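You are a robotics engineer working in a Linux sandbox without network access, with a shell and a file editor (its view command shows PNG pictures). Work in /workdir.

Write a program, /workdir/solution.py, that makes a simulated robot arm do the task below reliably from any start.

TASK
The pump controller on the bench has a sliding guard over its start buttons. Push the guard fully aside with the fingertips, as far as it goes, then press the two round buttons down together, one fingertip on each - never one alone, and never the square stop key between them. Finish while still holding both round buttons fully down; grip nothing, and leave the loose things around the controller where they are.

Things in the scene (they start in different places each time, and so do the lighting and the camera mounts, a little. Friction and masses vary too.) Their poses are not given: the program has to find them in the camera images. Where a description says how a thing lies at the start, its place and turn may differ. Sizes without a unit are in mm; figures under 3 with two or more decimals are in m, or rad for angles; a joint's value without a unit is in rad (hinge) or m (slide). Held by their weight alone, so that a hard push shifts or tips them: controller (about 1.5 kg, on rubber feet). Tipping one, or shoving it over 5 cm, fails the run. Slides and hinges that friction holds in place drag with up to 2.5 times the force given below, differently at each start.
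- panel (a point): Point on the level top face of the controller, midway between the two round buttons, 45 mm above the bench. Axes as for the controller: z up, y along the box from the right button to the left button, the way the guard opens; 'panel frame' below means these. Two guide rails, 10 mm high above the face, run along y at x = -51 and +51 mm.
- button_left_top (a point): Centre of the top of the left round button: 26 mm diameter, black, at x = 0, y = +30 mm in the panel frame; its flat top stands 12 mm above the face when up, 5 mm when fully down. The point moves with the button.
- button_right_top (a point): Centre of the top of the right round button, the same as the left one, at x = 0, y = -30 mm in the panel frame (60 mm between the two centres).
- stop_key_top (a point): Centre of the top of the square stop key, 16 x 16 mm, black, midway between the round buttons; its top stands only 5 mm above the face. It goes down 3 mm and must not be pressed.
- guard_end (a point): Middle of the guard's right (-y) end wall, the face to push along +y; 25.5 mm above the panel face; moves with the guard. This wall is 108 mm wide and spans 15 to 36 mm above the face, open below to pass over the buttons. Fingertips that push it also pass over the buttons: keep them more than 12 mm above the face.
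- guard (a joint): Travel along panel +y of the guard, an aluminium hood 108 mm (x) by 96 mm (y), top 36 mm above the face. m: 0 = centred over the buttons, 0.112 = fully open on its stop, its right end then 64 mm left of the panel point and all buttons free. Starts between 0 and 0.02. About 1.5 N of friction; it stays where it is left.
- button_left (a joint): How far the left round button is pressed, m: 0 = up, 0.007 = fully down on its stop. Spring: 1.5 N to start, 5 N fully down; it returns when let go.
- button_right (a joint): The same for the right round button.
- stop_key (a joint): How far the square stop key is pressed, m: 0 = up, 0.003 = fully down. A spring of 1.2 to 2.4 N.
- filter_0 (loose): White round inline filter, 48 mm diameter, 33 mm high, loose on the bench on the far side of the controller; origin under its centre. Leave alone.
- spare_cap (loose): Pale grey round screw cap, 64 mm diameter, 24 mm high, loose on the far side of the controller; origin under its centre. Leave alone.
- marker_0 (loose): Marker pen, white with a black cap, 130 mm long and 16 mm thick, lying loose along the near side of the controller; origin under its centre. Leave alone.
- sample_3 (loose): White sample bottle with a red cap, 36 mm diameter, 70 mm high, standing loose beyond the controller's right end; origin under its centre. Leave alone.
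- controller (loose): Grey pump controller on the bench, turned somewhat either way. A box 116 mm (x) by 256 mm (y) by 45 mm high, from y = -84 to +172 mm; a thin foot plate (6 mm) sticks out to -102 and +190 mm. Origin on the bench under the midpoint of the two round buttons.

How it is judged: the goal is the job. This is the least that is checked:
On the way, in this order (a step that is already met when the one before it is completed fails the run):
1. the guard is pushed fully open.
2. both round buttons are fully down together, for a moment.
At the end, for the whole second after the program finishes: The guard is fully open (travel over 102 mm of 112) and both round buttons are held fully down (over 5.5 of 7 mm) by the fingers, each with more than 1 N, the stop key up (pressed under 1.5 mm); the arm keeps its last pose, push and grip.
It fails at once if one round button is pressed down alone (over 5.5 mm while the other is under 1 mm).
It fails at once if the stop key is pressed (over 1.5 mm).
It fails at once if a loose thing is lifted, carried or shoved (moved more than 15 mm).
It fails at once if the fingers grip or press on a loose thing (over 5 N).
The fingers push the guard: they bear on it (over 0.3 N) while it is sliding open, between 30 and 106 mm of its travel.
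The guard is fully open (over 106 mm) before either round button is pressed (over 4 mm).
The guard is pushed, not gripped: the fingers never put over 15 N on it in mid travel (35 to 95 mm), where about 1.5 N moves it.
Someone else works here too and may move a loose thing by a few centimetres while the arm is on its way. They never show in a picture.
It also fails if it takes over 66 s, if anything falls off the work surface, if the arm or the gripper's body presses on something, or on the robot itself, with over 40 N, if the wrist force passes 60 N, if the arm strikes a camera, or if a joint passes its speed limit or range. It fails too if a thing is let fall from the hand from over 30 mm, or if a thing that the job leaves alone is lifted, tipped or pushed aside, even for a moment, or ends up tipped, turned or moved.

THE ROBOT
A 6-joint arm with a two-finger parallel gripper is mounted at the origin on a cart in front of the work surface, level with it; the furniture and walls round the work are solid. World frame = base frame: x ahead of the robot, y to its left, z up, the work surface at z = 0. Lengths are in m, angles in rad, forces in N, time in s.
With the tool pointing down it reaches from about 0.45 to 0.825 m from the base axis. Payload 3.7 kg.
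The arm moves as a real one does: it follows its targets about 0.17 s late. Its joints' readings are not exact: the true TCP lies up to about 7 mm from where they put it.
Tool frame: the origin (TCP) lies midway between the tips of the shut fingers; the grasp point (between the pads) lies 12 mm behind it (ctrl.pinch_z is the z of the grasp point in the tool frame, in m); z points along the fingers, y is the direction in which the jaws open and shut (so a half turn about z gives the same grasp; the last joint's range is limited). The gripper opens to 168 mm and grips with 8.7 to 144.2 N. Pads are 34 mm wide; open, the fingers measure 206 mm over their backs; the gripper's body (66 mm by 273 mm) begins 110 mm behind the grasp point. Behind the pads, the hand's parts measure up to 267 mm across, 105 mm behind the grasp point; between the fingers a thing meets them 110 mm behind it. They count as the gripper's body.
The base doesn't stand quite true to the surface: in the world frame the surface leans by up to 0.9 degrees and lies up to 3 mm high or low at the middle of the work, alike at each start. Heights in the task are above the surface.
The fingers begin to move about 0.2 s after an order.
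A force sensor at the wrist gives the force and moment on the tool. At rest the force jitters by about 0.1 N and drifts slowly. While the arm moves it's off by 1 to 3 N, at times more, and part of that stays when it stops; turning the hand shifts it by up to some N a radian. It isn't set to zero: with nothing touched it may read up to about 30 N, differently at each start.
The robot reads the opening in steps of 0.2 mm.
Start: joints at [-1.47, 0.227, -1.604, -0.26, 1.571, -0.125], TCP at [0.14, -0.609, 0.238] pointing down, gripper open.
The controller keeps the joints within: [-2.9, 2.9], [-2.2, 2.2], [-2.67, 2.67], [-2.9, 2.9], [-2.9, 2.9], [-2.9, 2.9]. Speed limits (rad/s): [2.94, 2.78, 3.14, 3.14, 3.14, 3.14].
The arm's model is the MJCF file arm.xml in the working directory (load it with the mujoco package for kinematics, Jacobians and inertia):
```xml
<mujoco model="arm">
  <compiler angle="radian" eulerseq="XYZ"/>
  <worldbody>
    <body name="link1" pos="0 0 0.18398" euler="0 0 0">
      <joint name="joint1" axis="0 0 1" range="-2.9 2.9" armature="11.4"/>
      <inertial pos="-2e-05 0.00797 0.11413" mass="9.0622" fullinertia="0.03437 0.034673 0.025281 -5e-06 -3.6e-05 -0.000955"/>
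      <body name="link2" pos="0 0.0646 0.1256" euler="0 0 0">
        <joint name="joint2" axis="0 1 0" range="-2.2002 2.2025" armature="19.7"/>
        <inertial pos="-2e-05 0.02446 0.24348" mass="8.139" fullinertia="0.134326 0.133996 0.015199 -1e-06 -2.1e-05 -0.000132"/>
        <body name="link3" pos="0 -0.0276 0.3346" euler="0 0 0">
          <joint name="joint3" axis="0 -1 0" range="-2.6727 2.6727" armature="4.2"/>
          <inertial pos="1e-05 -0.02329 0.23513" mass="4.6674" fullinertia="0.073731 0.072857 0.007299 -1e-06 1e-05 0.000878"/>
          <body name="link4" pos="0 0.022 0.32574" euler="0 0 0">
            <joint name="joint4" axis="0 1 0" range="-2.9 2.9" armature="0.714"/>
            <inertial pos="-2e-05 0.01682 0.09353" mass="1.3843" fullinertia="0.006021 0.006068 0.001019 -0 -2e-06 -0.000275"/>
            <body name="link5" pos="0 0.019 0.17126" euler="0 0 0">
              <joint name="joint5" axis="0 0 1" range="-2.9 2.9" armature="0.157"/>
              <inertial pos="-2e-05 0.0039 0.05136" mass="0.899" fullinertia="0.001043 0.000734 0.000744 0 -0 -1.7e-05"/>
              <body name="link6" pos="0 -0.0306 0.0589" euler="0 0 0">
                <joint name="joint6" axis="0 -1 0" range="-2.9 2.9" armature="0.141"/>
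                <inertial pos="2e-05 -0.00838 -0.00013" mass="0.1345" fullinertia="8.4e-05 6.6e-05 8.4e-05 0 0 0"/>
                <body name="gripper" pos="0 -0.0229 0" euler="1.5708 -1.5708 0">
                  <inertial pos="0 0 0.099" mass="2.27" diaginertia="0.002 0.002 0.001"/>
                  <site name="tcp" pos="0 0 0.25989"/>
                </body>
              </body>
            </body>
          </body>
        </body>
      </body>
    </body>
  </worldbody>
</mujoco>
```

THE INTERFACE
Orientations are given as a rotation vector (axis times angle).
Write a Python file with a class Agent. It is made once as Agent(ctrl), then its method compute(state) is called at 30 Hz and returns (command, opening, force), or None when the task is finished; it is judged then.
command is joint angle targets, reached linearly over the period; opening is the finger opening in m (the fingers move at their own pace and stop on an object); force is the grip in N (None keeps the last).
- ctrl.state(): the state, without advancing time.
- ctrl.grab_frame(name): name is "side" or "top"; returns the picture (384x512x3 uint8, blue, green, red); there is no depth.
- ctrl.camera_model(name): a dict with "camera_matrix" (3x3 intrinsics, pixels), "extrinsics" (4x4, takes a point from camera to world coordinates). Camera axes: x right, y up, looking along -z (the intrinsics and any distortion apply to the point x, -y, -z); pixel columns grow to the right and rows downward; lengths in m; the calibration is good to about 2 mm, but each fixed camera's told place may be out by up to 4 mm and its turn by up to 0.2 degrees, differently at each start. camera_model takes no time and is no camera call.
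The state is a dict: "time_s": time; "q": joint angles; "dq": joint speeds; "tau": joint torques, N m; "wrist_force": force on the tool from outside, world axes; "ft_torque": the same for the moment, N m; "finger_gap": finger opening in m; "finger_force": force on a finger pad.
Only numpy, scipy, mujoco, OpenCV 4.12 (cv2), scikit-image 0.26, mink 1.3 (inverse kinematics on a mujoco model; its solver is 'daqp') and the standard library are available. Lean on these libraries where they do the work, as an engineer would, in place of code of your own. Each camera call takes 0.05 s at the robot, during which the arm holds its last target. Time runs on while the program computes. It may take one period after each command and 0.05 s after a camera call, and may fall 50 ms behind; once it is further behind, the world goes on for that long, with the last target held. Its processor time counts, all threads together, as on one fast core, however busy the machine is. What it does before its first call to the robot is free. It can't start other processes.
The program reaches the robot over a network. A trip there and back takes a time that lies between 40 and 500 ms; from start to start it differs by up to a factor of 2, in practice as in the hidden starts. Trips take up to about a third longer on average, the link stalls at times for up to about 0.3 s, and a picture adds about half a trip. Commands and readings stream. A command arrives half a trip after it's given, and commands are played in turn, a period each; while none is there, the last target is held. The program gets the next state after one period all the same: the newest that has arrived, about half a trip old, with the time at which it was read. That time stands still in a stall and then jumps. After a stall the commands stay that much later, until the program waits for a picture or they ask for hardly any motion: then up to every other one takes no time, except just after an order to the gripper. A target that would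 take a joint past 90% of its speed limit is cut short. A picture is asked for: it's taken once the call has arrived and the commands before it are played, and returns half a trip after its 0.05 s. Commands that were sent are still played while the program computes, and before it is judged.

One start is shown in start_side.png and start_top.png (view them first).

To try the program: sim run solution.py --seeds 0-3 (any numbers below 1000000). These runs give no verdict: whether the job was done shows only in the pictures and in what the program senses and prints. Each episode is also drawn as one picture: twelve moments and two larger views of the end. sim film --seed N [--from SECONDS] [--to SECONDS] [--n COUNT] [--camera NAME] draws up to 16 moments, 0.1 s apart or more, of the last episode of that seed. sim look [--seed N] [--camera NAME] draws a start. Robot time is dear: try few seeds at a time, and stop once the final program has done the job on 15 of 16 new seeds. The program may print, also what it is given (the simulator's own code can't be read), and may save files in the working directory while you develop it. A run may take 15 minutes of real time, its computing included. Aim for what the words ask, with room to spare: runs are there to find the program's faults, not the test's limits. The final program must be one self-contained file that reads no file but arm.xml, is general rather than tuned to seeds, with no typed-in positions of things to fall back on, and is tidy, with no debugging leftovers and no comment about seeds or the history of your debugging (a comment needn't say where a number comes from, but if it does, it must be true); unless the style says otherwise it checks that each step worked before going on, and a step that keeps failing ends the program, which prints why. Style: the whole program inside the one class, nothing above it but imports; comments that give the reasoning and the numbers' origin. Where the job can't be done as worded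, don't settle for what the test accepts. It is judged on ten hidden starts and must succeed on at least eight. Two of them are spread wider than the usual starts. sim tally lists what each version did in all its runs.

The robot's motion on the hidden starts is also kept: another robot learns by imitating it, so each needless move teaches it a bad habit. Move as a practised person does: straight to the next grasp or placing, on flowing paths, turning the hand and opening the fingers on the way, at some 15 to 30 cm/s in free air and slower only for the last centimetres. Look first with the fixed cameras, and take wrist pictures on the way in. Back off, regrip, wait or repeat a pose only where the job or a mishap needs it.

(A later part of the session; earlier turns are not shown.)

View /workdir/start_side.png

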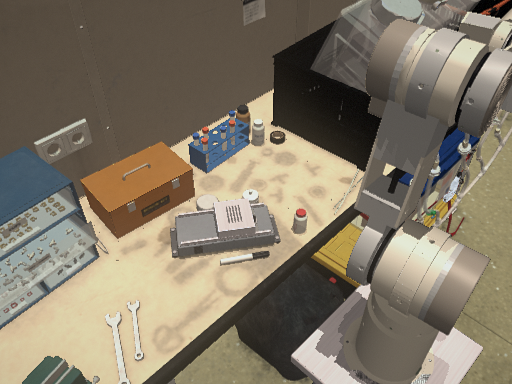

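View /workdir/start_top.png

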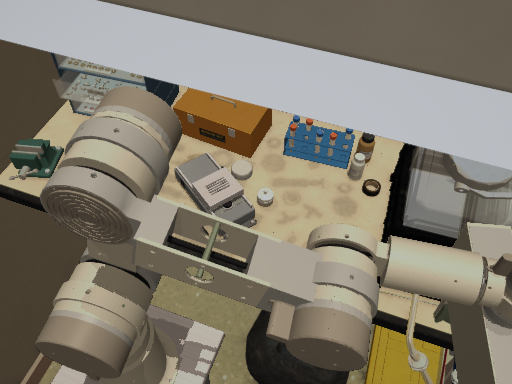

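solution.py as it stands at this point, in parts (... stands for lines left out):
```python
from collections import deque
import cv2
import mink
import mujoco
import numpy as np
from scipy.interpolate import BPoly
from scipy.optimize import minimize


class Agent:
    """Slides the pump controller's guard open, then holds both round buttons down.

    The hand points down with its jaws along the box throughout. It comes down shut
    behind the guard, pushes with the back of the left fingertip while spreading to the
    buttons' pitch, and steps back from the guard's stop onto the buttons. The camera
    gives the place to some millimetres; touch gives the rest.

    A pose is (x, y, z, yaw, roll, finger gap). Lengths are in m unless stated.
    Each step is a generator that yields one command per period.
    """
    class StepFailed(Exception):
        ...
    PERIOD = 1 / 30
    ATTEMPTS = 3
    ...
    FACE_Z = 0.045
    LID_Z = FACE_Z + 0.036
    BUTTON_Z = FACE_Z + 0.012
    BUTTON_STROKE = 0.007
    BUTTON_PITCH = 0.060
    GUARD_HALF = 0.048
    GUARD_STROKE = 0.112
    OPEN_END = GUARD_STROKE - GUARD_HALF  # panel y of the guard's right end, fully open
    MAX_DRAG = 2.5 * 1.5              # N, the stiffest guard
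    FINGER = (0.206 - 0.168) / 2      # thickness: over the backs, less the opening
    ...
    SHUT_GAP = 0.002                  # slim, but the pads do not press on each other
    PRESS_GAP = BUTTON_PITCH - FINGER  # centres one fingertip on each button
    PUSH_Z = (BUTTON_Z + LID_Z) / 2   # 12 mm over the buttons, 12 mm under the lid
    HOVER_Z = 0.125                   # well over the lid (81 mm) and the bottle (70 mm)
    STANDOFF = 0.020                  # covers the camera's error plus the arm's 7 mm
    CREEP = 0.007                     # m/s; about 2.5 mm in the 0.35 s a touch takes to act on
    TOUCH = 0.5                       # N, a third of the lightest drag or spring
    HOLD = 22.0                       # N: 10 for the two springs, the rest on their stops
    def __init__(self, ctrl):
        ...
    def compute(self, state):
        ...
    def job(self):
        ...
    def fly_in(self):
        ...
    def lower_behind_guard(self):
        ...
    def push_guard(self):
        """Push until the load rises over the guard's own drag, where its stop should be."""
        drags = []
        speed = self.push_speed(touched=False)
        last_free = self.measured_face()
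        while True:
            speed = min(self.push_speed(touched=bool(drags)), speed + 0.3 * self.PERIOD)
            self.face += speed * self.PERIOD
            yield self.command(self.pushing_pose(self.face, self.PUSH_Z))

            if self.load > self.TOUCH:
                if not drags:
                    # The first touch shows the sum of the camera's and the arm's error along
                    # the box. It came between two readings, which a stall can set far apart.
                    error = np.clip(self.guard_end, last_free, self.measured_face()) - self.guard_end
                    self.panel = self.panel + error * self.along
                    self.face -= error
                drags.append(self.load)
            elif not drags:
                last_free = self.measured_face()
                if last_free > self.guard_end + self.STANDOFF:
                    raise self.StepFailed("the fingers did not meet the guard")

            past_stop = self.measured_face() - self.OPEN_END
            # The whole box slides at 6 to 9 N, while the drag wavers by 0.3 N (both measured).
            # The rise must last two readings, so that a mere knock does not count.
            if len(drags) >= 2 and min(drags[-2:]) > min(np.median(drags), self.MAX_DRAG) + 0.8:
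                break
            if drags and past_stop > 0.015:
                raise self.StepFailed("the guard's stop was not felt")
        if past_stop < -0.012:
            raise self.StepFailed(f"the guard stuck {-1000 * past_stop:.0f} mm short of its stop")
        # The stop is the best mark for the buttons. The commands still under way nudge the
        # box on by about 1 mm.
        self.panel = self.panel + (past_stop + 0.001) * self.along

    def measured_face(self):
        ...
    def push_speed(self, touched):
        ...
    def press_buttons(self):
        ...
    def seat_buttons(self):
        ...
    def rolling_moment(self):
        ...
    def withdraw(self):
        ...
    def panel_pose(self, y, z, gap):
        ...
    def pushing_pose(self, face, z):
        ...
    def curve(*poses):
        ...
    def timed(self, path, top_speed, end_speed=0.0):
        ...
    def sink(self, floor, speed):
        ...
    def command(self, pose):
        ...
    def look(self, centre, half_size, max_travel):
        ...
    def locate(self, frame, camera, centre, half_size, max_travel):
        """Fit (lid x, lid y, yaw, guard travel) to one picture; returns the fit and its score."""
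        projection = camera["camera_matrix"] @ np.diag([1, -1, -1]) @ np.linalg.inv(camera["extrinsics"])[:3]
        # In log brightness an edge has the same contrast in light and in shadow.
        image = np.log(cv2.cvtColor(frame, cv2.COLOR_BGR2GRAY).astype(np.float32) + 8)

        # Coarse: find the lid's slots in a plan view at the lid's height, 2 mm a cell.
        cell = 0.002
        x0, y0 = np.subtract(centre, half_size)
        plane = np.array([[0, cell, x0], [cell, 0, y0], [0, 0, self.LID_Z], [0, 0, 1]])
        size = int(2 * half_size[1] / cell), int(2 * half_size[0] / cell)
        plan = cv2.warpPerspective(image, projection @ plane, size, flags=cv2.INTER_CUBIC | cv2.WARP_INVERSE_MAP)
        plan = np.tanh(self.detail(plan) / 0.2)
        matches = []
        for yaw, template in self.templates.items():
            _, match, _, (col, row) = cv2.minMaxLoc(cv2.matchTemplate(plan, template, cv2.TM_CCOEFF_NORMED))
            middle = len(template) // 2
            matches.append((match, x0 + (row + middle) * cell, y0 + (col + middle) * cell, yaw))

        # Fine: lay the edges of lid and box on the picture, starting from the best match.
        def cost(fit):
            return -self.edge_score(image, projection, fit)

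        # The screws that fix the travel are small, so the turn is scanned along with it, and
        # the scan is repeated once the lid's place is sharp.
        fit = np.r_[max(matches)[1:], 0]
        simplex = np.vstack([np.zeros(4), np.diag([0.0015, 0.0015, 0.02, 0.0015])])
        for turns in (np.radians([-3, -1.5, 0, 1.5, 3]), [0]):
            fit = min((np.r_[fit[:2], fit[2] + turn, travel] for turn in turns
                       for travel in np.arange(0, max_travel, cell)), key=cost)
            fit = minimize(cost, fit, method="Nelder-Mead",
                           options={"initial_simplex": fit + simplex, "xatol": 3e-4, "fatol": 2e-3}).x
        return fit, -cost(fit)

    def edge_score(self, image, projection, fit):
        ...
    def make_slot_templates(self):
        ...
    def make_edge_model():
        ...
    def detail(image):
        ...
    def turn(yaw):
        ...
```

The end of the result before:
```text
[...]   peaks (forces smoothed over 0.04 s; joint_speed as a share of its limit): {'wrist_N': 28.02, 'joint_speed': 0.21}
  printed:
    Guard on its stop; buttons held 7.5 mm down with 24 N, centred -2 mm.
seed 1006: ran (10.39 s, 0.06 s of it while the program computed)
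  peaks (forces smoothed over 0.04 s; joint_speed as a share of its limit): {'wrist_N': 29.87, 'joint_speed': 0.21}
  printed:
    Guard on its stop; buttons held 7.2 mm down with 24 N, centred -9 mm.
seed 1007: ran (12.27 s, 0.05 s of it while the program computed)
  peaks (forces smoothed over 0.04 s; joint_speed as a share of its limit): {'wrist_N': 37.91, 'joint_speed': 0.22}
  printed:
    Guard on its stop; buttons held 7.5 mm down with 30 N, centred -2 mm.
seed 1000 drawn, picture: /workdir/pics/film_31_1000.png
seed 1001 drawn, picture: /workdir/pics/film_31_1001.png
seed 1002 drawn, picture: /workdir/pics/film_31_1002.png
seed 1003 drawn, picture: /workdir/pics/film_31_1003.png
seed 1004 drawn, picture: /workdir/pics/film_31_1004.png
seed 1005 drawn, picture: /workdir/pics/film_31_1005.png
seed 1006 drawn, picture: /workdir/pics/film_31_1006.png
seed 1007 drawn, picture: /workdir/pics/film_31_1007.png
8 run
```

```bash
cd /workdir; cat > mont.py <<'E'
import cv2,numpy as np,re,sys
fs=re.findall(r'picture: (\S+)',open(sys.argv[1]).read());o=[]
for f in fs:
    im=cv2.imread(f);e=cv2.resize(im[675+160:675+400,600+160:600+430],(540,480),interpolation=cv2.INTER_CUBIC)
    a=[cv2.resize(x[80:200,80:215],(270,240),interpolation=cv2.INTER_CUBIC) for x in(im[:225,:300],im[225:450,:300])]
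    t=np.hstack([np.vstack(a),e]);cv2.putText(t,f[-8:-4],(275,20),0,.7,(0,255,255),2);o.append(t)
cv2.imwrite('m1.png',np.vstack([np.hstack(o[i:i+2]) for i in range(0,len(o),2)]))
E
python mont.py o1.txt
```

View /workdir/m1.png

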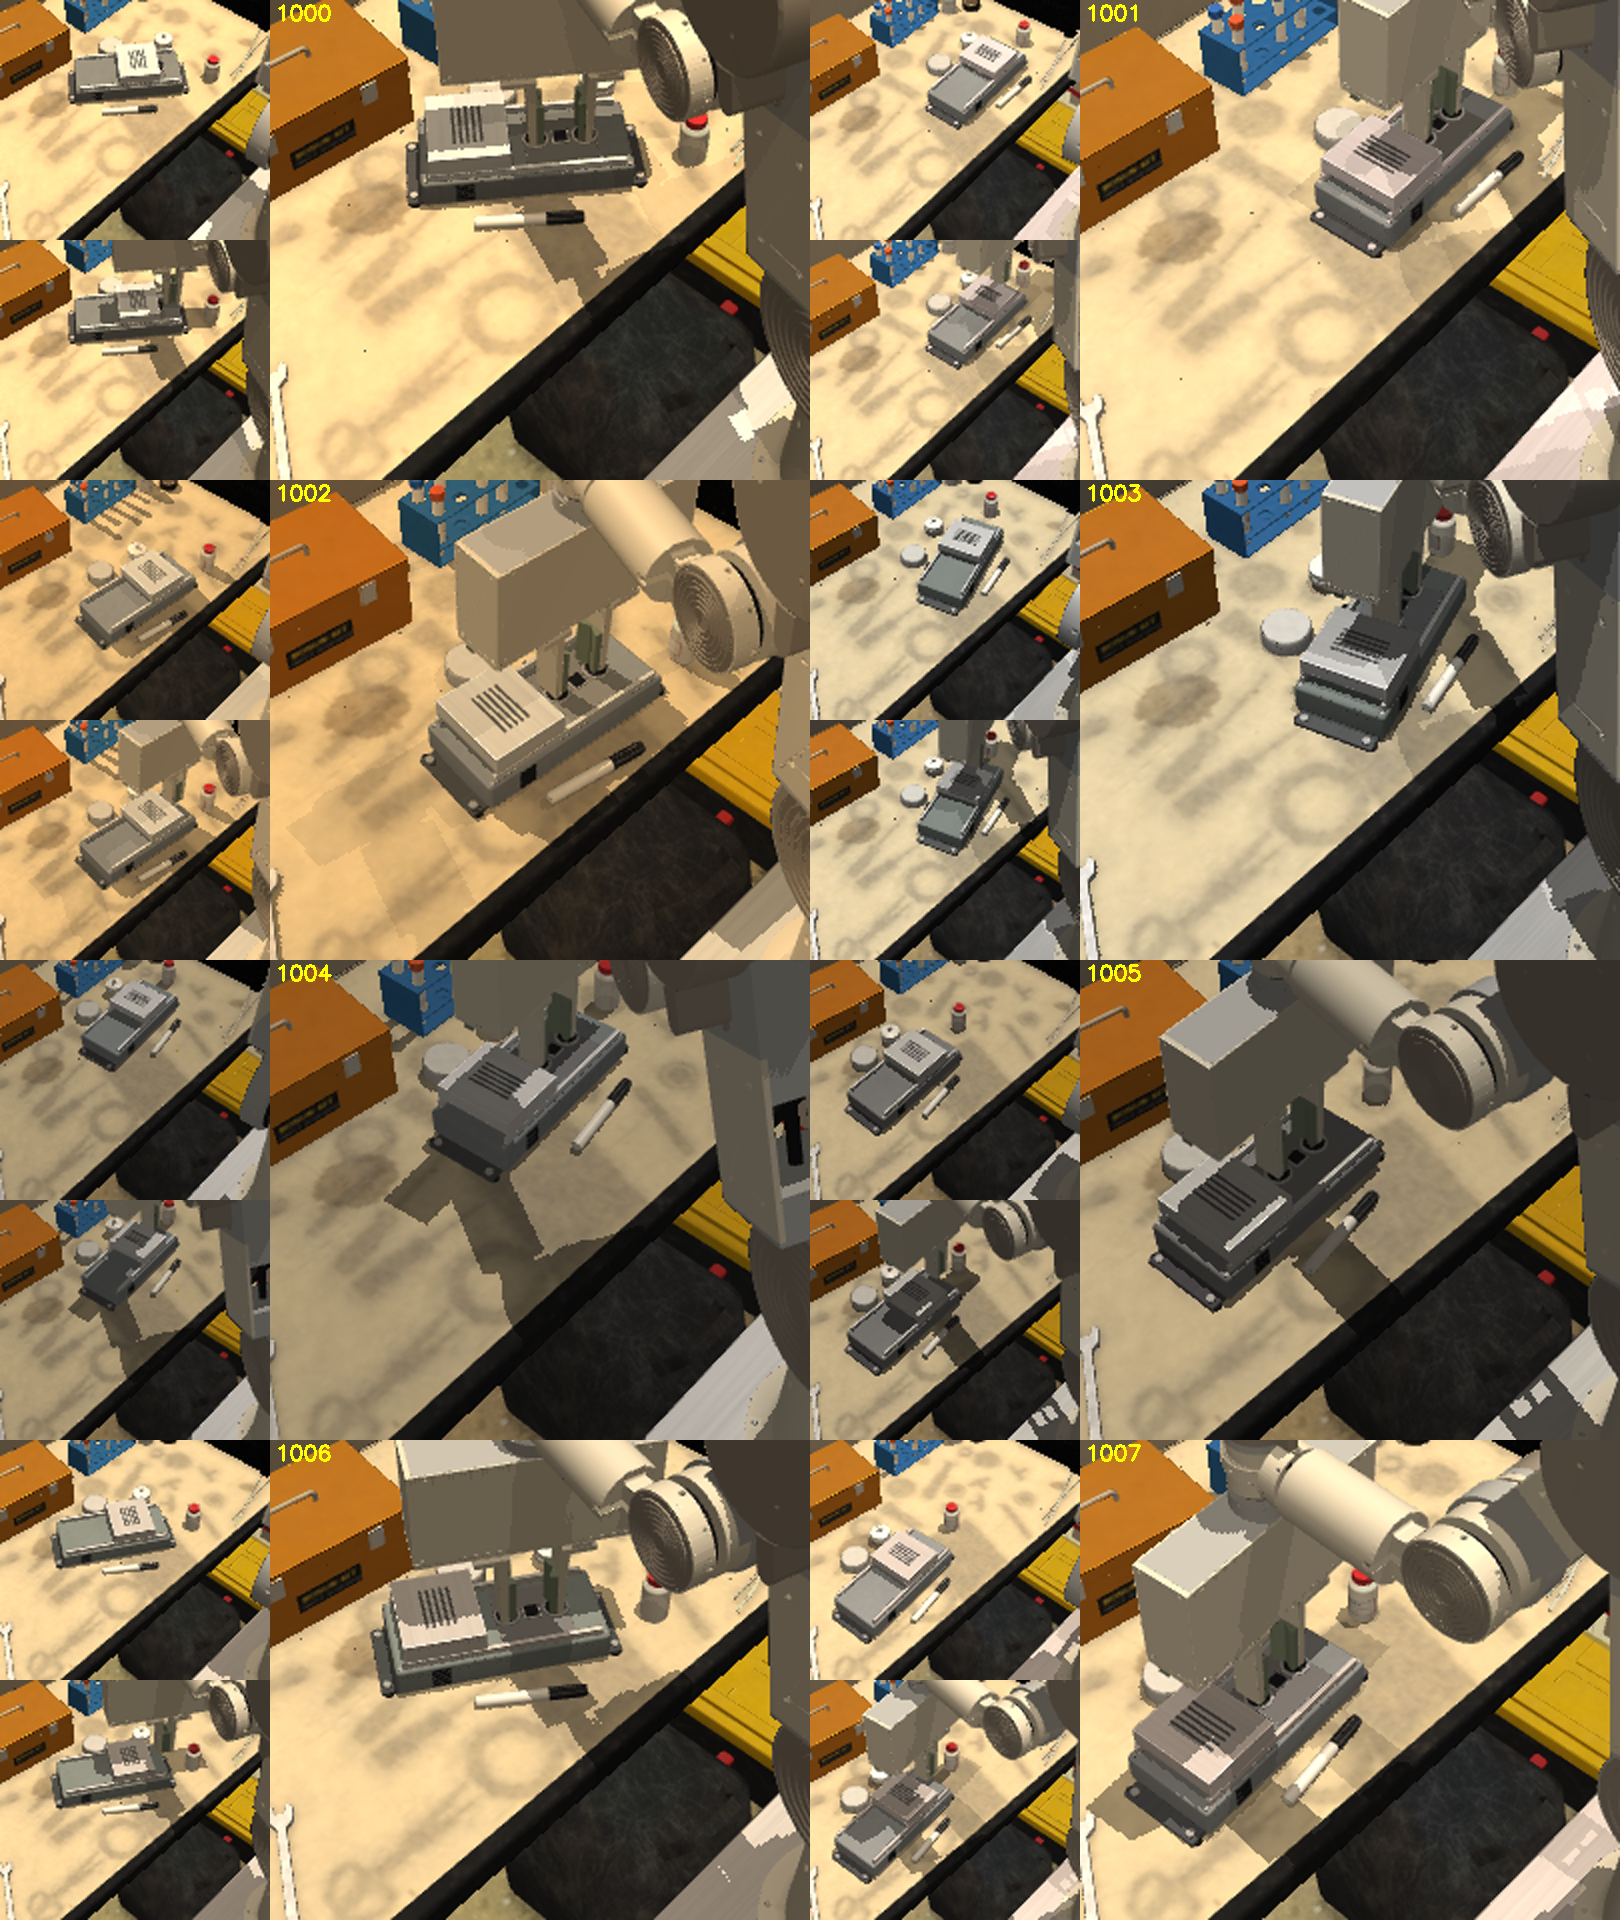

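```bash
cd /workdir; python - <<'E'
s=open('solution.py').read()
i=s.index("            # The whole box slides at");j=s.index("                break\n            if drags and past_stop")
s=s[:i]+'''            near_stop = past_stop > -0.012
            # The whole box slides at 6 to 9 N, while the drag wavers by 0.3 N (both measured),
            # so near the stop a small rise has to do. It must last two readings, so that a
            # mere knock does not count.
            drag = min(np.median(drags), self.MAX_DRAG) if drags and near_stop else self.MAX_DRAG
            if len(drags) >= 2 and min(drags[-2:]) > drag + 0.8:
'''+s[j:]
s=s.replace("        if past_stop < -0.012:\n","        if not near_stop:\n")
s=s.replace("# box on by about 1 mm.","# box on by 1 to 2 mm.")
s=s.replace("The hand points down with its jaws along the box throughout. It comes down shut\n","The hand points down, with its jaws along the box. It comes down shut\n")
s=s.replace('''        plan = cv2.warpPerspective(image, projection @ plane, size, flags=cv2.INTER_CUBIC | cv2.WARP_INVERSE_MAP)
''','''        plan = cv2.warpPerspective(image, projection @ plane, size,
                                   flags=cv2.INTER_CUBIC | cv2.WARP_INVERSE_MAP)
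''')
open('solution.py','w').write(s)
E
sed -n '/def sink/,$p' solution.py; sim run solution.py --seeds 2000-2007 | tee o1.txt | grep -v drawn;  python mont.py o1.txt
```

View /workdir/m1.png

```text
    def sink(self, floor, speed):
        """The command one period further straight down, but not below the floor."""
        pose = self.pose.copy()
        pose[2] = np.clip(floor, pose[2] - speed * self.PERIOD, pose[2])
        return self.command(pose)

    def command(self, pose):
        """The (joint targets, opening, force) that take the hand to a pose."""
        self.pose = pose
        rotation = mink.SO3.from_rpy_radians(np.pi + pose[4], 0, pose[3])
        self.tcp_task.set_target(mink.SE3.from_rotation_and_translation(rotation, pose[:3]))
        for _ in range(2):
            step = mink.solve_ik(self.planned, [self.tcp_task], 1.0, "daqp", damping=1e-8)
            self.planned.integrate_inplace(step, 1.0)
        # 20 N of finger drive holds the gap against the guard's 4 N and the stop's 7 N.
        return self.planned.q, pose[5], 20.0

    # ------------------------------------------------------------------- vision

    def look(self, centre, half_size, max_travel):
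        """Update the box's pose and the guard's end from a picture; False if it is not found.

        The side camera goes first: the arm often hides the box from the top one.
        """
        for name in ("side", "top"):
            frame, camera = self.ctrl.grab_frame(name), self.ctrl.camera_model(name)
            (x, y, yaw, travel), score = self.locate(frame, camera, centre, half_size, max_travel)
            # In trial pictures the box scored over 0.55 and clutter under 0.35.
            if score > 0.45:
                self.yaw, self.along = yaw, self.turn(yaw)[:, 1]
                self.panel = np.array([x, y, 0]) - travel * self.along
                self.guard_end = travel - self.GUARD_HALF
                return True
        return False

    def locate(self, frame, camera, centre, half_size, max_travel):
        """Fit (lid x, lid y, yaw, guard travel) to one picture; returns the fit and its score."""
        projection = camera["camera_matrix"] @ np.diag([1, -1, -1]) @ np.linalg.inv(camera["extrinsics"])[:3]
        # In log brightness an edge has the same contrast in light and in shadow.
        image = np.log(cv2.cvtColor(frame, cv2.COLOR_BGR2GRAY).astype(np.float32) + 8)

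        # Coarse: find the lid's slots in a plan view at the lid's height, 2 mm a cell.
        cell = 0.002
        x0, y0 = np.subtract(centre, half_size)
        plane = np.array([[0, cell, x0], [cell, 0, y0], [0, 0, self.LID_Z], [0, 0, 1]])
        size = int(2 * half_size[1] / cell), int(2 * half_size[0] / cell)
        plan = cv2.warpPerspective(image, projection @ plane, size,
                                   flags=cv2.INTER_CUBIC | cv2.WARP_INVERSE_MAP)
        plan = np.tanh(self.detail(plan) / 0.2)
        matches = []
        for yaw, template in self.templates.items():
            _, match, _, (col, row) = cv2.minMaxLoc(cv2.matchTemplate(plan, template, cv2.TM_CCOEFF_NORMED))
            middle = len(template) // 2
            matches.append((match, x0 + (row + middle) * cell, y0 + (col + middle) * cell, yaw))

        # Fine: lay the edges of lid and box on the picture, starting from the best match.
        def cost(fit):
            return -self.edge_score(image, projection, fit)

        # The screws that fix the travel are small, so the turn is scanned along with it, and
        # the scan is repeated once the lid's place is sharp.
        fit = np.r_[max(matches)[1:], 0]
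        simplex = np.vstack([np.zeros(4), np.diag([0.0015, 0.0015, 0.02, 0.0015])])
        for turns in (np.radians([-3, -1.5, 0, 1.5, 3]), [0]):
            fit = min((np.r_[fit[:2], fit[2] + turn, travel] for turn in turns
                       for travel in np.arange(0, max_travel, cell)), key=cost)
            fit = minimize(cost, fit, method="Nelder-Mead",
                           options={"initial_simplex": fit + simplex, "xatol": 3e-4, "fatol": 2e-3}).x
        return fit, -cost(fit)

    def edge_score(self, image, projection, fit):
        """Mean contrast across the model's edges: near 0 on clutter, 1 for a perfect fit."""
        x, y, yaw, travel = fit
        points = self.edges.copy()
        points[:, self.edge_on_box, :, 1] -= travel
        world = points.reshape(2, -1, 3) @ self.turn(yaw).T + [x, y, 0]
        uvw = world @ projection[:, :3].T + projection[:, 3]
        pixels = (uvw[..., :2] / uvw[..., 2:]).astype(np.float32)
        light, dark = cv2.remap(image, pixels, None, cv2.INTER_LINEAR)
        contrast = np.tanh((light - dark) / 0.25).reshape(len(self.edge_weights), -1).mean(axis=1)
        contrast[-2:] = abs(contrast[-2:])  # either side of the face's two ends may be the lighter
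        return np.average(contrast, weights=self.edge_weights)

    def make_slot_templates(self):
        """The lid's five dark slots (62 by 4 mm, 8 mm apart in the pictures) at each turn.

        They look the same after a half turn; the box is only turned somewhat either way,
        so the guard always opens towards the robot's left.
        """
        x, y = np.mgrid[-60:60.1:0.5, -60:60.1:0.5]
        slots = (abs(x) < 31) & (abs(y) < 20) & (abs((y + 4) % 8 - 4) < 2)
        templates = {}
        for degrees in range(-72, 73, 4):
            spin = cv2.getRotationMatrix2D((120, 120), degrees, 1)
            fine = cv2.warpAffine(-slots.astype(np.float32), spin, slots.shape)
            coarse = cv2.GaussianBlur(fine, (0, 0), 2)[::4, ::4]
            templates[np.radians(degrees)] = self.detail(coarse)[10:-10, 10:-10]
        return templates

    @staticmethod
    def make_edge_model():
        """Pairs of points, about a pixel (2.5 mm) to either side of the visible edges.

        Each row, in mm in the panel frame with the guard shut: the axis the edge runs along,
        the light side's and the dark side's place across it, its two ends, its height.
        """
        slots = [("x", y + side, y, -28, 28, 81) for y in range(-16, 17, 8) for side in (-4, 4)]
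        lid = [("x", 45.5, 50.5, -50, 50, 81), ("x", -45.5, -50.5, -50, 50, 81),
               ("y", 51.5, 56.5, -44, 44, 81), ("y", -51.5, -56.5, -44, 44, 81)]
        box = [("y", -51, -44, 75, 155, 55), ("y", 51, 46, 75, 155, 55),    # rails
               ("y", -60.5, -55.5, -80, 168, 0),                            # near wall's foot
               ("y", -40, -31, 180, 184, 8), ("y", 40, 31, 180, 184, 8),    # foot plate's screws
               ("x", 192.5, 187.5, -44, 44, 1),                             # foot plate's left end
               ("x", 169.5, 174.5, -45, 45, 45), ("x", -86.5, -81.5, -50, 20, 45)]  # face's ends
        pairs = [[[(t, across, z) if axis == "x" else (across, t, z) for t in np.linspace(first, last, 24)]
                  for across in (light, dark)]
                 for axis, light, dark, first, last, z in slots + lid + box]
        on_box = np.arange(len(pairs)) >= len(slots + lid)
        # The ten slot edges together count as much as the lid's four sides.
        weights = np.r_[np.full(len(slots), 0.4), np.ones(len(lid + box))]
        return np.array(pairs).swapaxes(0, 1) / 1000, on_box, weights

    @staticmethod
    def detail(image):
        """Band-pass that keeps the slots and drops shading."""
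        return cv2.GaussianBlur(image, (0, 0), 0.8) - cv2.GaussianBlur(image, (0, 0), 4)

    @staticmethod
    def turn(yaw):
        return mink.SO3.from_z_radians(yaw).as_matrix()
seed 2000: ran (10.95 s, 0.09 s of it while the program computed)
  peaks (forces smoothed over 0.04 s; joint_speed as a share of its limit): {'wrist_N': 32.78, 'joint_speed': 0.22}
  printed:
    Guard on its stop; buttons held 7.1 mm down with 27 N, centred +2 mm.
seed 2001: ran (13.19 s, 0.05 s of it while the program computed)
  peaks (forces smoothed over 0.04 s; joint_speed as a share of its limit): {'wrist_N': 27.17, 'joint_speed': 0.21}
  printed:
    Guard on its stop; buttons held 7.8 mm down with 22 N, centred -4 mm.
seed 2002: ran (12.06 s, 0.17 s of it while the program computed)
  peaks (forces smoothed over 0.04 s; joint_speed as a share of its limit): {'wrist_N': 30.26, 'joint_speed': 0.21}
  printed:
    Guard on its stop; buttons held 7.6 mm down with 22 N, centred -1 mm.
seed 2003: ran (12.92 s, 0.12 s of it while the program computed)
  peaks (forces smoothed over 0.04 s; joint_speed as a share of its limit): {'wrist_N': 32.87, 'joint_speed': 0.22}
  printed:
    Guard on its stop; buttons held 7.6 mm down with 20 N, centred -7 mm.
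seed 2004: ran (12.1 s, 0.05 s of it while the program computed)
  peaks (forces smoothed over 0.04 s; joint_speed as a share of its limit): {'wrist_N': 29.31, 'joint_speed': 0.22}
  printed:
    Guard on its stop; buttons held 7.5 mm down with 25 N, centred +0 mm.
seed 2005: ran (12.22 s, 0.07 s of it while the program computed)
  peaks (forces smoothed over 0.04 s; joint_speed as a share of its limit): {'wrist_N': 30.0, 'joint_speed': 0.21}
  printed:
    Guard on its stop; buttons held 7.4 mm down with 20 N, centred -6 mm.
seed 2006: ran (12.01 s, 0.07 s of it while the program computed)
  peaks (forces smoothed over 0.04 s; joint_speed as a share of its limit): {'wrist_N': 39.52, 'joint_speed': 0.22}
  printed:
    Guard on its stop; buttons held 7.5 mm down with 29 N, centred +2 mm.
seed 2007: ran (11.81 s, 0.06 s of it while the program computed)
  peaks (forces smoothed over 0.04 s; joint_speed as a share of its limit): {'wrist_N': 35.03, 'joint_speed': 0.21}
  printed:
    Guard on its stop; buttons held 7.6 mm down with 31 N, centred +1 mm.
8 run
```

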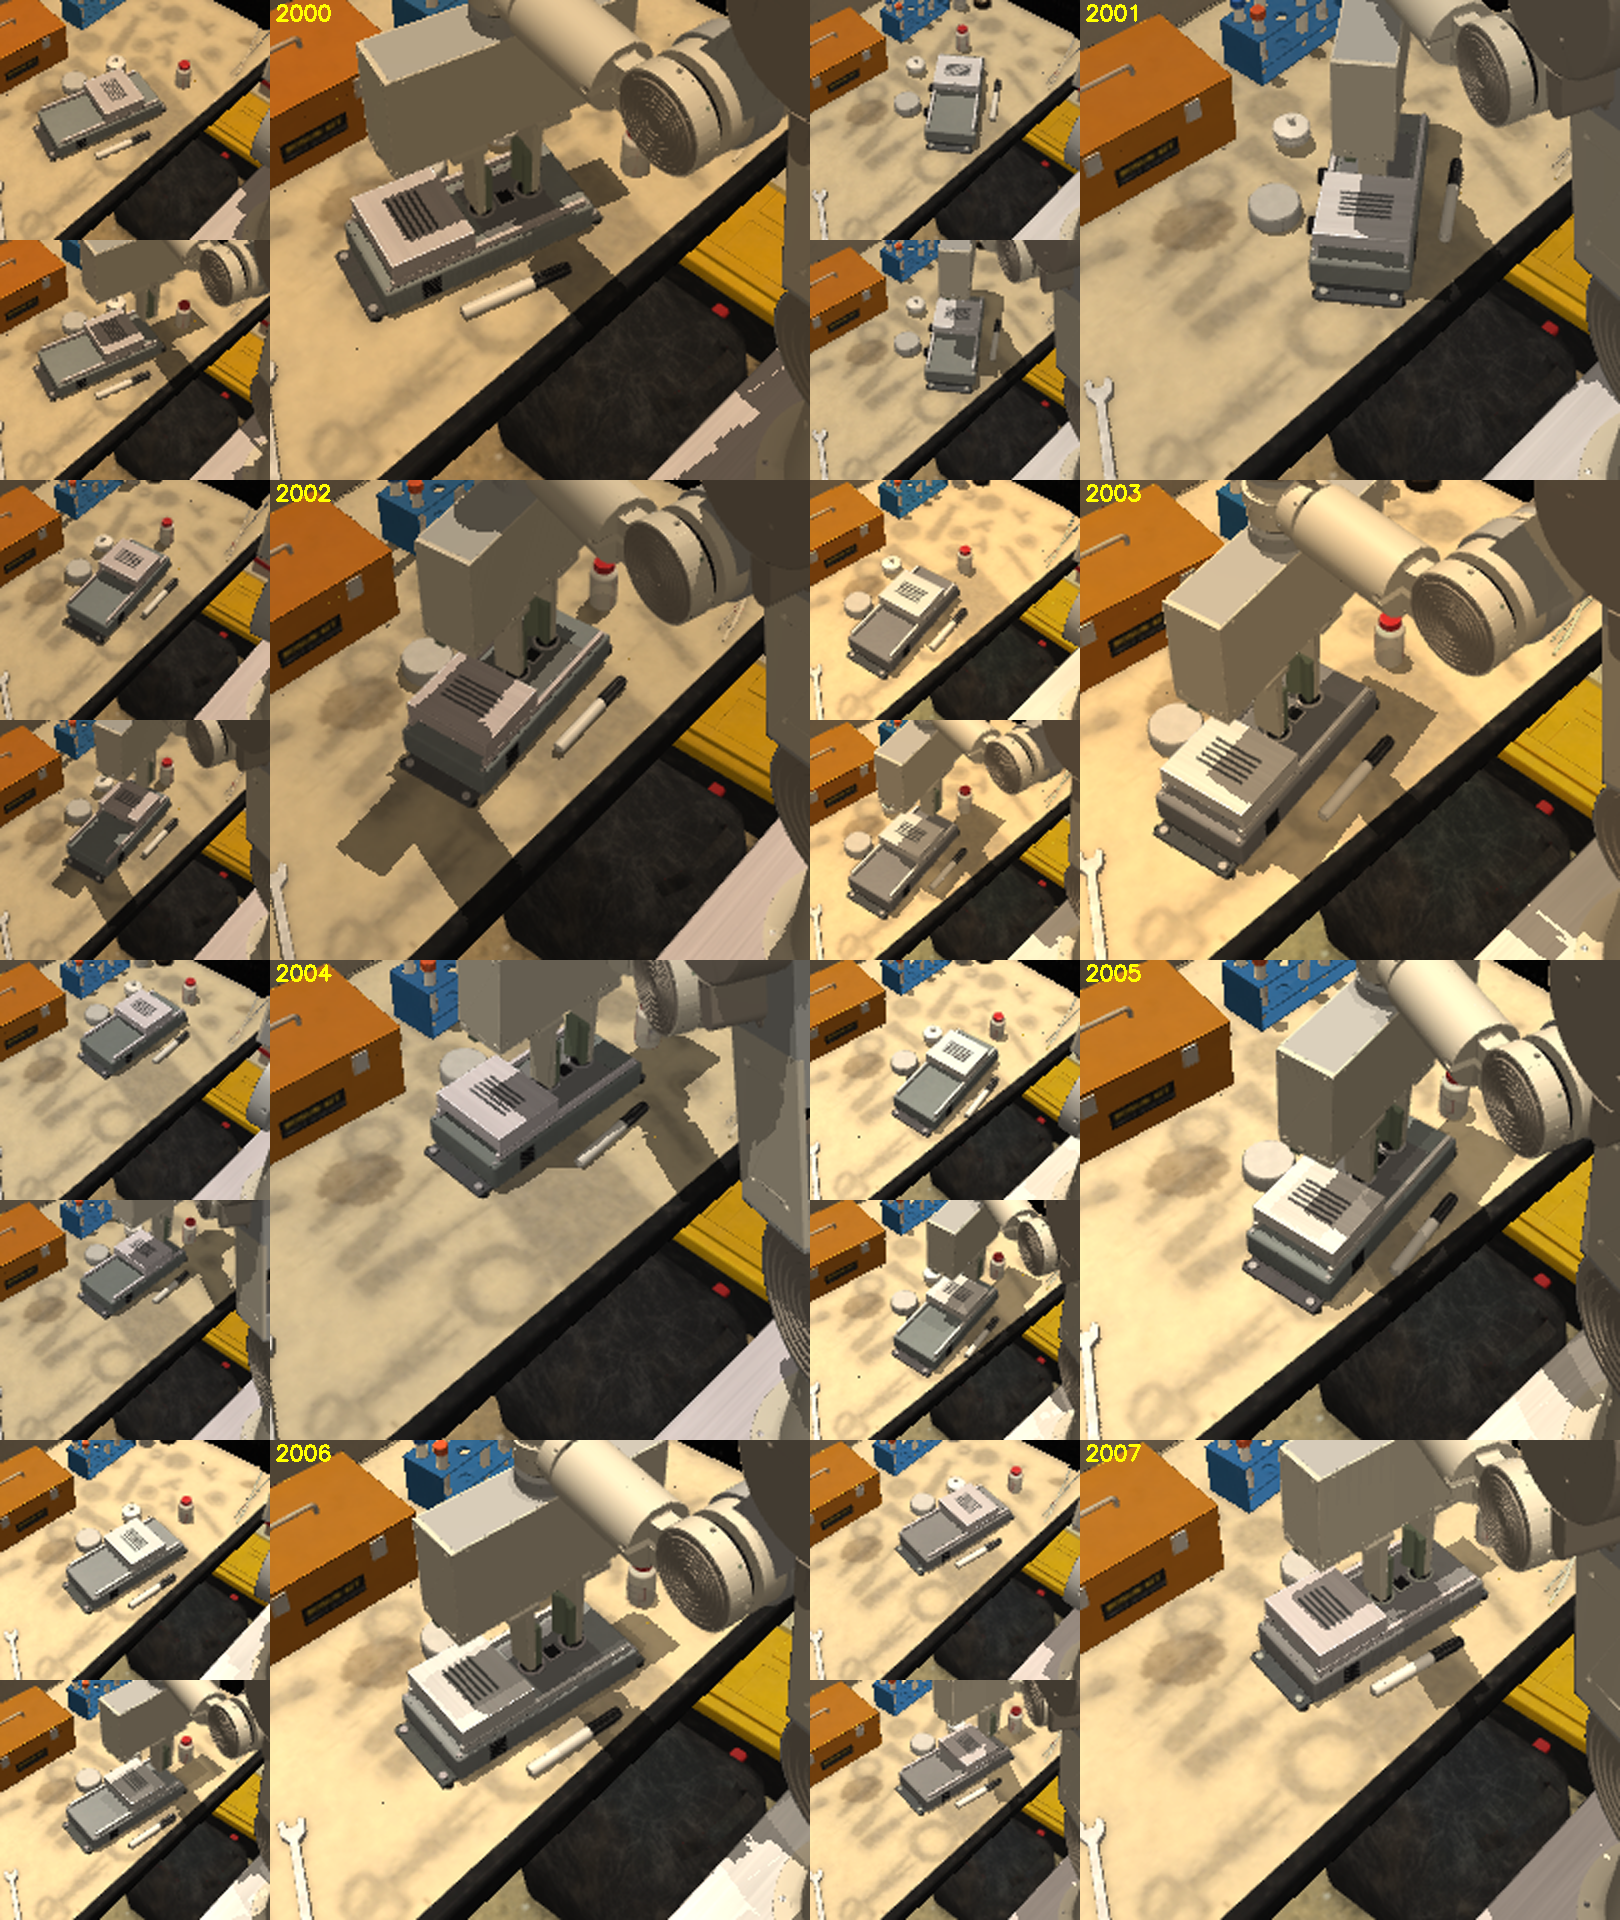

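```bash
cd /workdir; sim run solution.py --seeds 2008-2015 | tee o2.txt | grep -v drawn;  python mont.py o2.txt; sim tally | tail -20
```

View /workdir/m1.png

```text
seed 2008: ran (10.82 s, 0.06 s of it while the program computed)
  peaks (forces smoothed over 0.04 s; joint_speed as a share of its limit): {'wrist_N': 31.7, 'joint_speed': 0.21}
  printed:
    Guard on its stop; buttons held 7.3 mm down with 26 N, centred +3 mm.
seed 2009: ran (12.81 s)
  peaks (forces smoothed over 0.04 s; joint_speed as a share of its limit): {'wrist_N': 30.2, 'joint_speed': 0.21}
  printed:
    Guard on its stop; buttons held 7.5 mm down with 20 N, centred -3 mm.
seed 2010: ran (11.12 s, 0.12 s of it while the program computed)
  peaks (forces smoothed over 0.04 s; joint_speed as a share of its limit): {'wrist_N': 30.6, 'joint_speed': 0.21}
  printed:
    Guard on its stop; buttons held 7.2 mm down with 25 N, centred -5 mm.
seed 2011: ran (11.17 s, 0.12 s of it while the program computed)
  peaks (forces smoothed over 0.04 s; joint_speed as a share of its limit): {'wrist_N': 27.74, 'joint_speed': 0.21}
  printed:
    Guard on its stop; buttons held 7.2 mm down with 21 N, centred -4 mm.
seed 2012: ran (11.62 s)
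  peaks (forces smoothed over 0.04 s; joint_speed as a share of its limit): {'wrist_N': 30.49, 'joint_speed': 0.21}
  printed:
    Guard on its stop; buttons held 7.6 mm down with 26 N, centred -0 mm.
seed 2013: ran (12.57 s, 0.12 s of it while the program computed)
  peaks (forces smoothed over 0.04 s; joint_speed as a share of its limit): {'wrist_N': 34.75, 'joint_speed': 0.21}
  printed:
    Guard on its stop; buttons held 7.4 mm down with 21 N, centred -9 mm.
seed 2014: ran (12.37 s, 0.12 s of it while the program computed)
  peaks (forces smoothed over 0.04 s; joint_speed as a share of its limit): {'wrist_N': 30.72, 'joint_speed': 0.21}
  printed:
    Guard on its stop; buttons held 7.4 mm down with 20 N, centred -4 mm.
seed 2015: ran (12.43 s, 0.2 s of it while the program computed)
  peaks (forces smoothed over 0.04 s; joint_speed as a share of its limit): {'wrist_N': 24.93, 'joint_speed': 0.22}
  printed:
    Guard on its stop; buttons held 7.7 mm down with 21 N, centred +2 mm.
8 run
version 1, probe.py: 2 runs, on seeds 0-1; peak wrist force 0 N, highest fall 0 mm, largest shift of a thing to be left alone 0 mm
version 2, probe.py: 6 runs, on seeds 2-7; peak wrist force 0 N, highest fall 0 mm, largest shift of a thing to be left alone 0 mm
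version 3, hand.py: 1 runs, on seeds 0; peak wrist force 1 N, highest fall 0 mm, largest shift of a thing to be left alone 0 mm
version 4, dev.py: 1 runs, on seeds 0; peak wrist force 31 N, highest fall 0 mm, largest shift of a thing to be left alone 0 mm
version 5, dev.py: 3 runs, on seeds 0-2; peak wrist force 32 N, highest fall 0 mm, largest shift of a thing to be left alone 0 mm
version 6, dev.py: 4 runs, on seeds 3-6; peak wrist force 33 N, highest fall 0 mm, largest shift of a thing to be left alone 0 mm
version 7, inj.py: 1 runs, on seeds 7; peak wrist force 29 N, highest fall 0 mm, largest shift of a thing to be left alone 0 mm
version 8, dev.py: 4 runs, on seeds 130,135,154,156; peak wrist force 33 N, highest fall 0 mm, largest shift of a thing to be left alone 0 mm
version 9, inj.py: 1 runs, on seeds 130; peak wrist force 29 N, highest fall 0 mm, largest shift of a thing to be left alone 0 mm
version 10, solution.py: 8 runs, on seeds 1000-1007; peak wrist force 38 N, highest fall 0 mm, largest shift of a thing to be left alone 0 mm
version 11, solution.py as it stands: 16 runs, on seeds 2000-2015; peak wrist force 40 N, highest fall 0 mm, largest shift of a thing to be left alone 0 mm
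```

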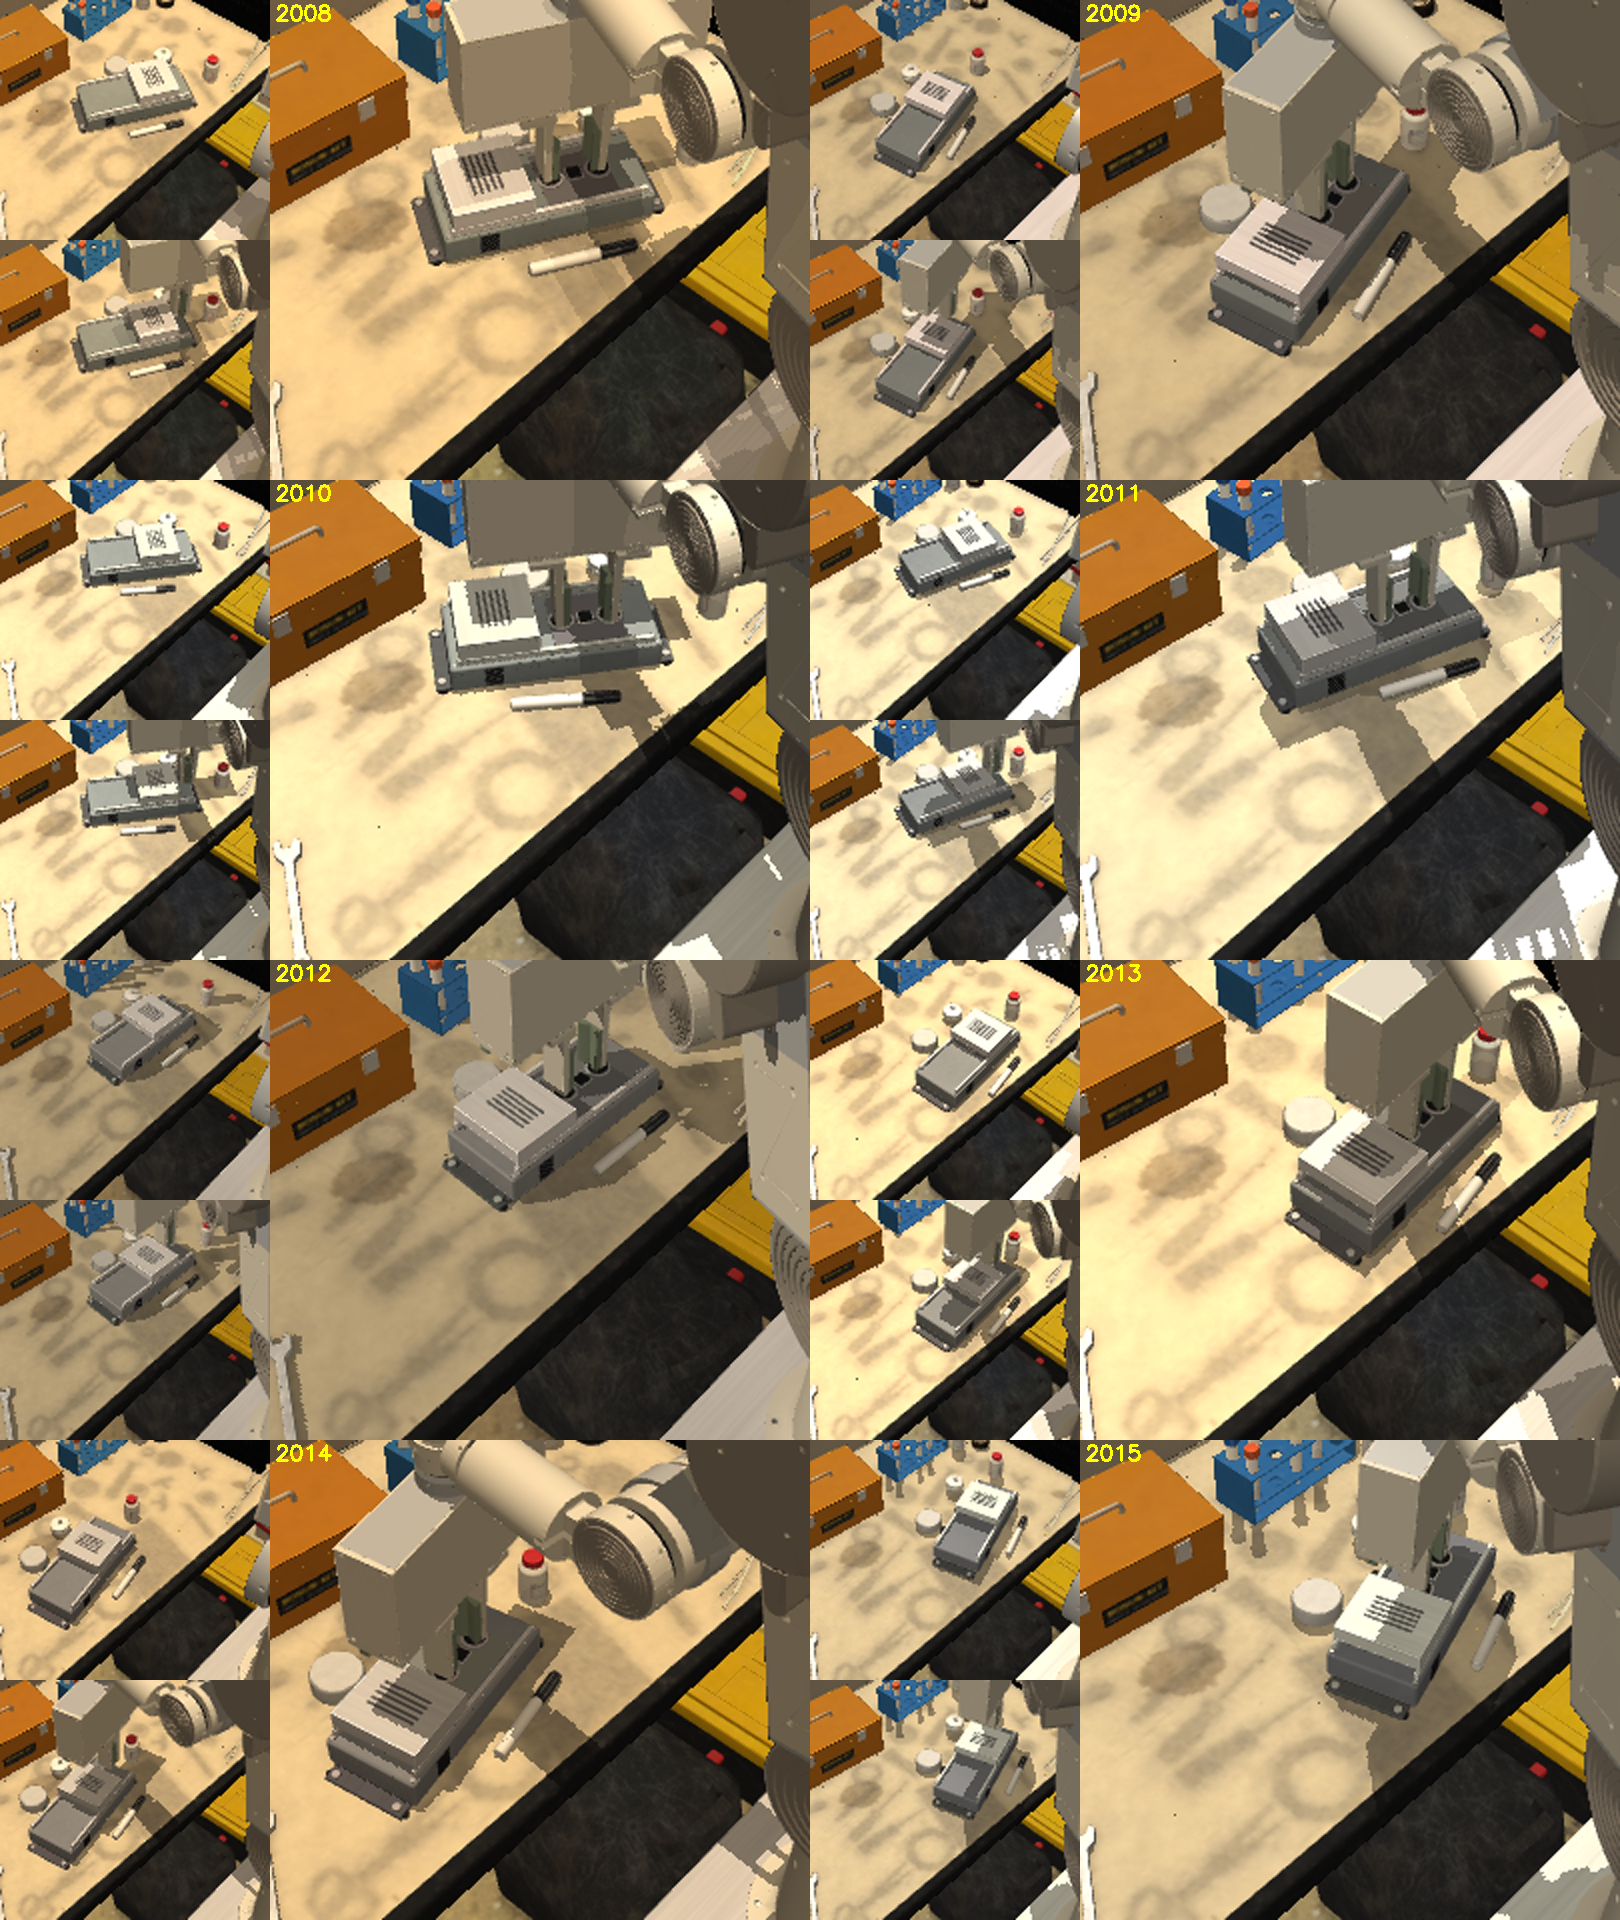

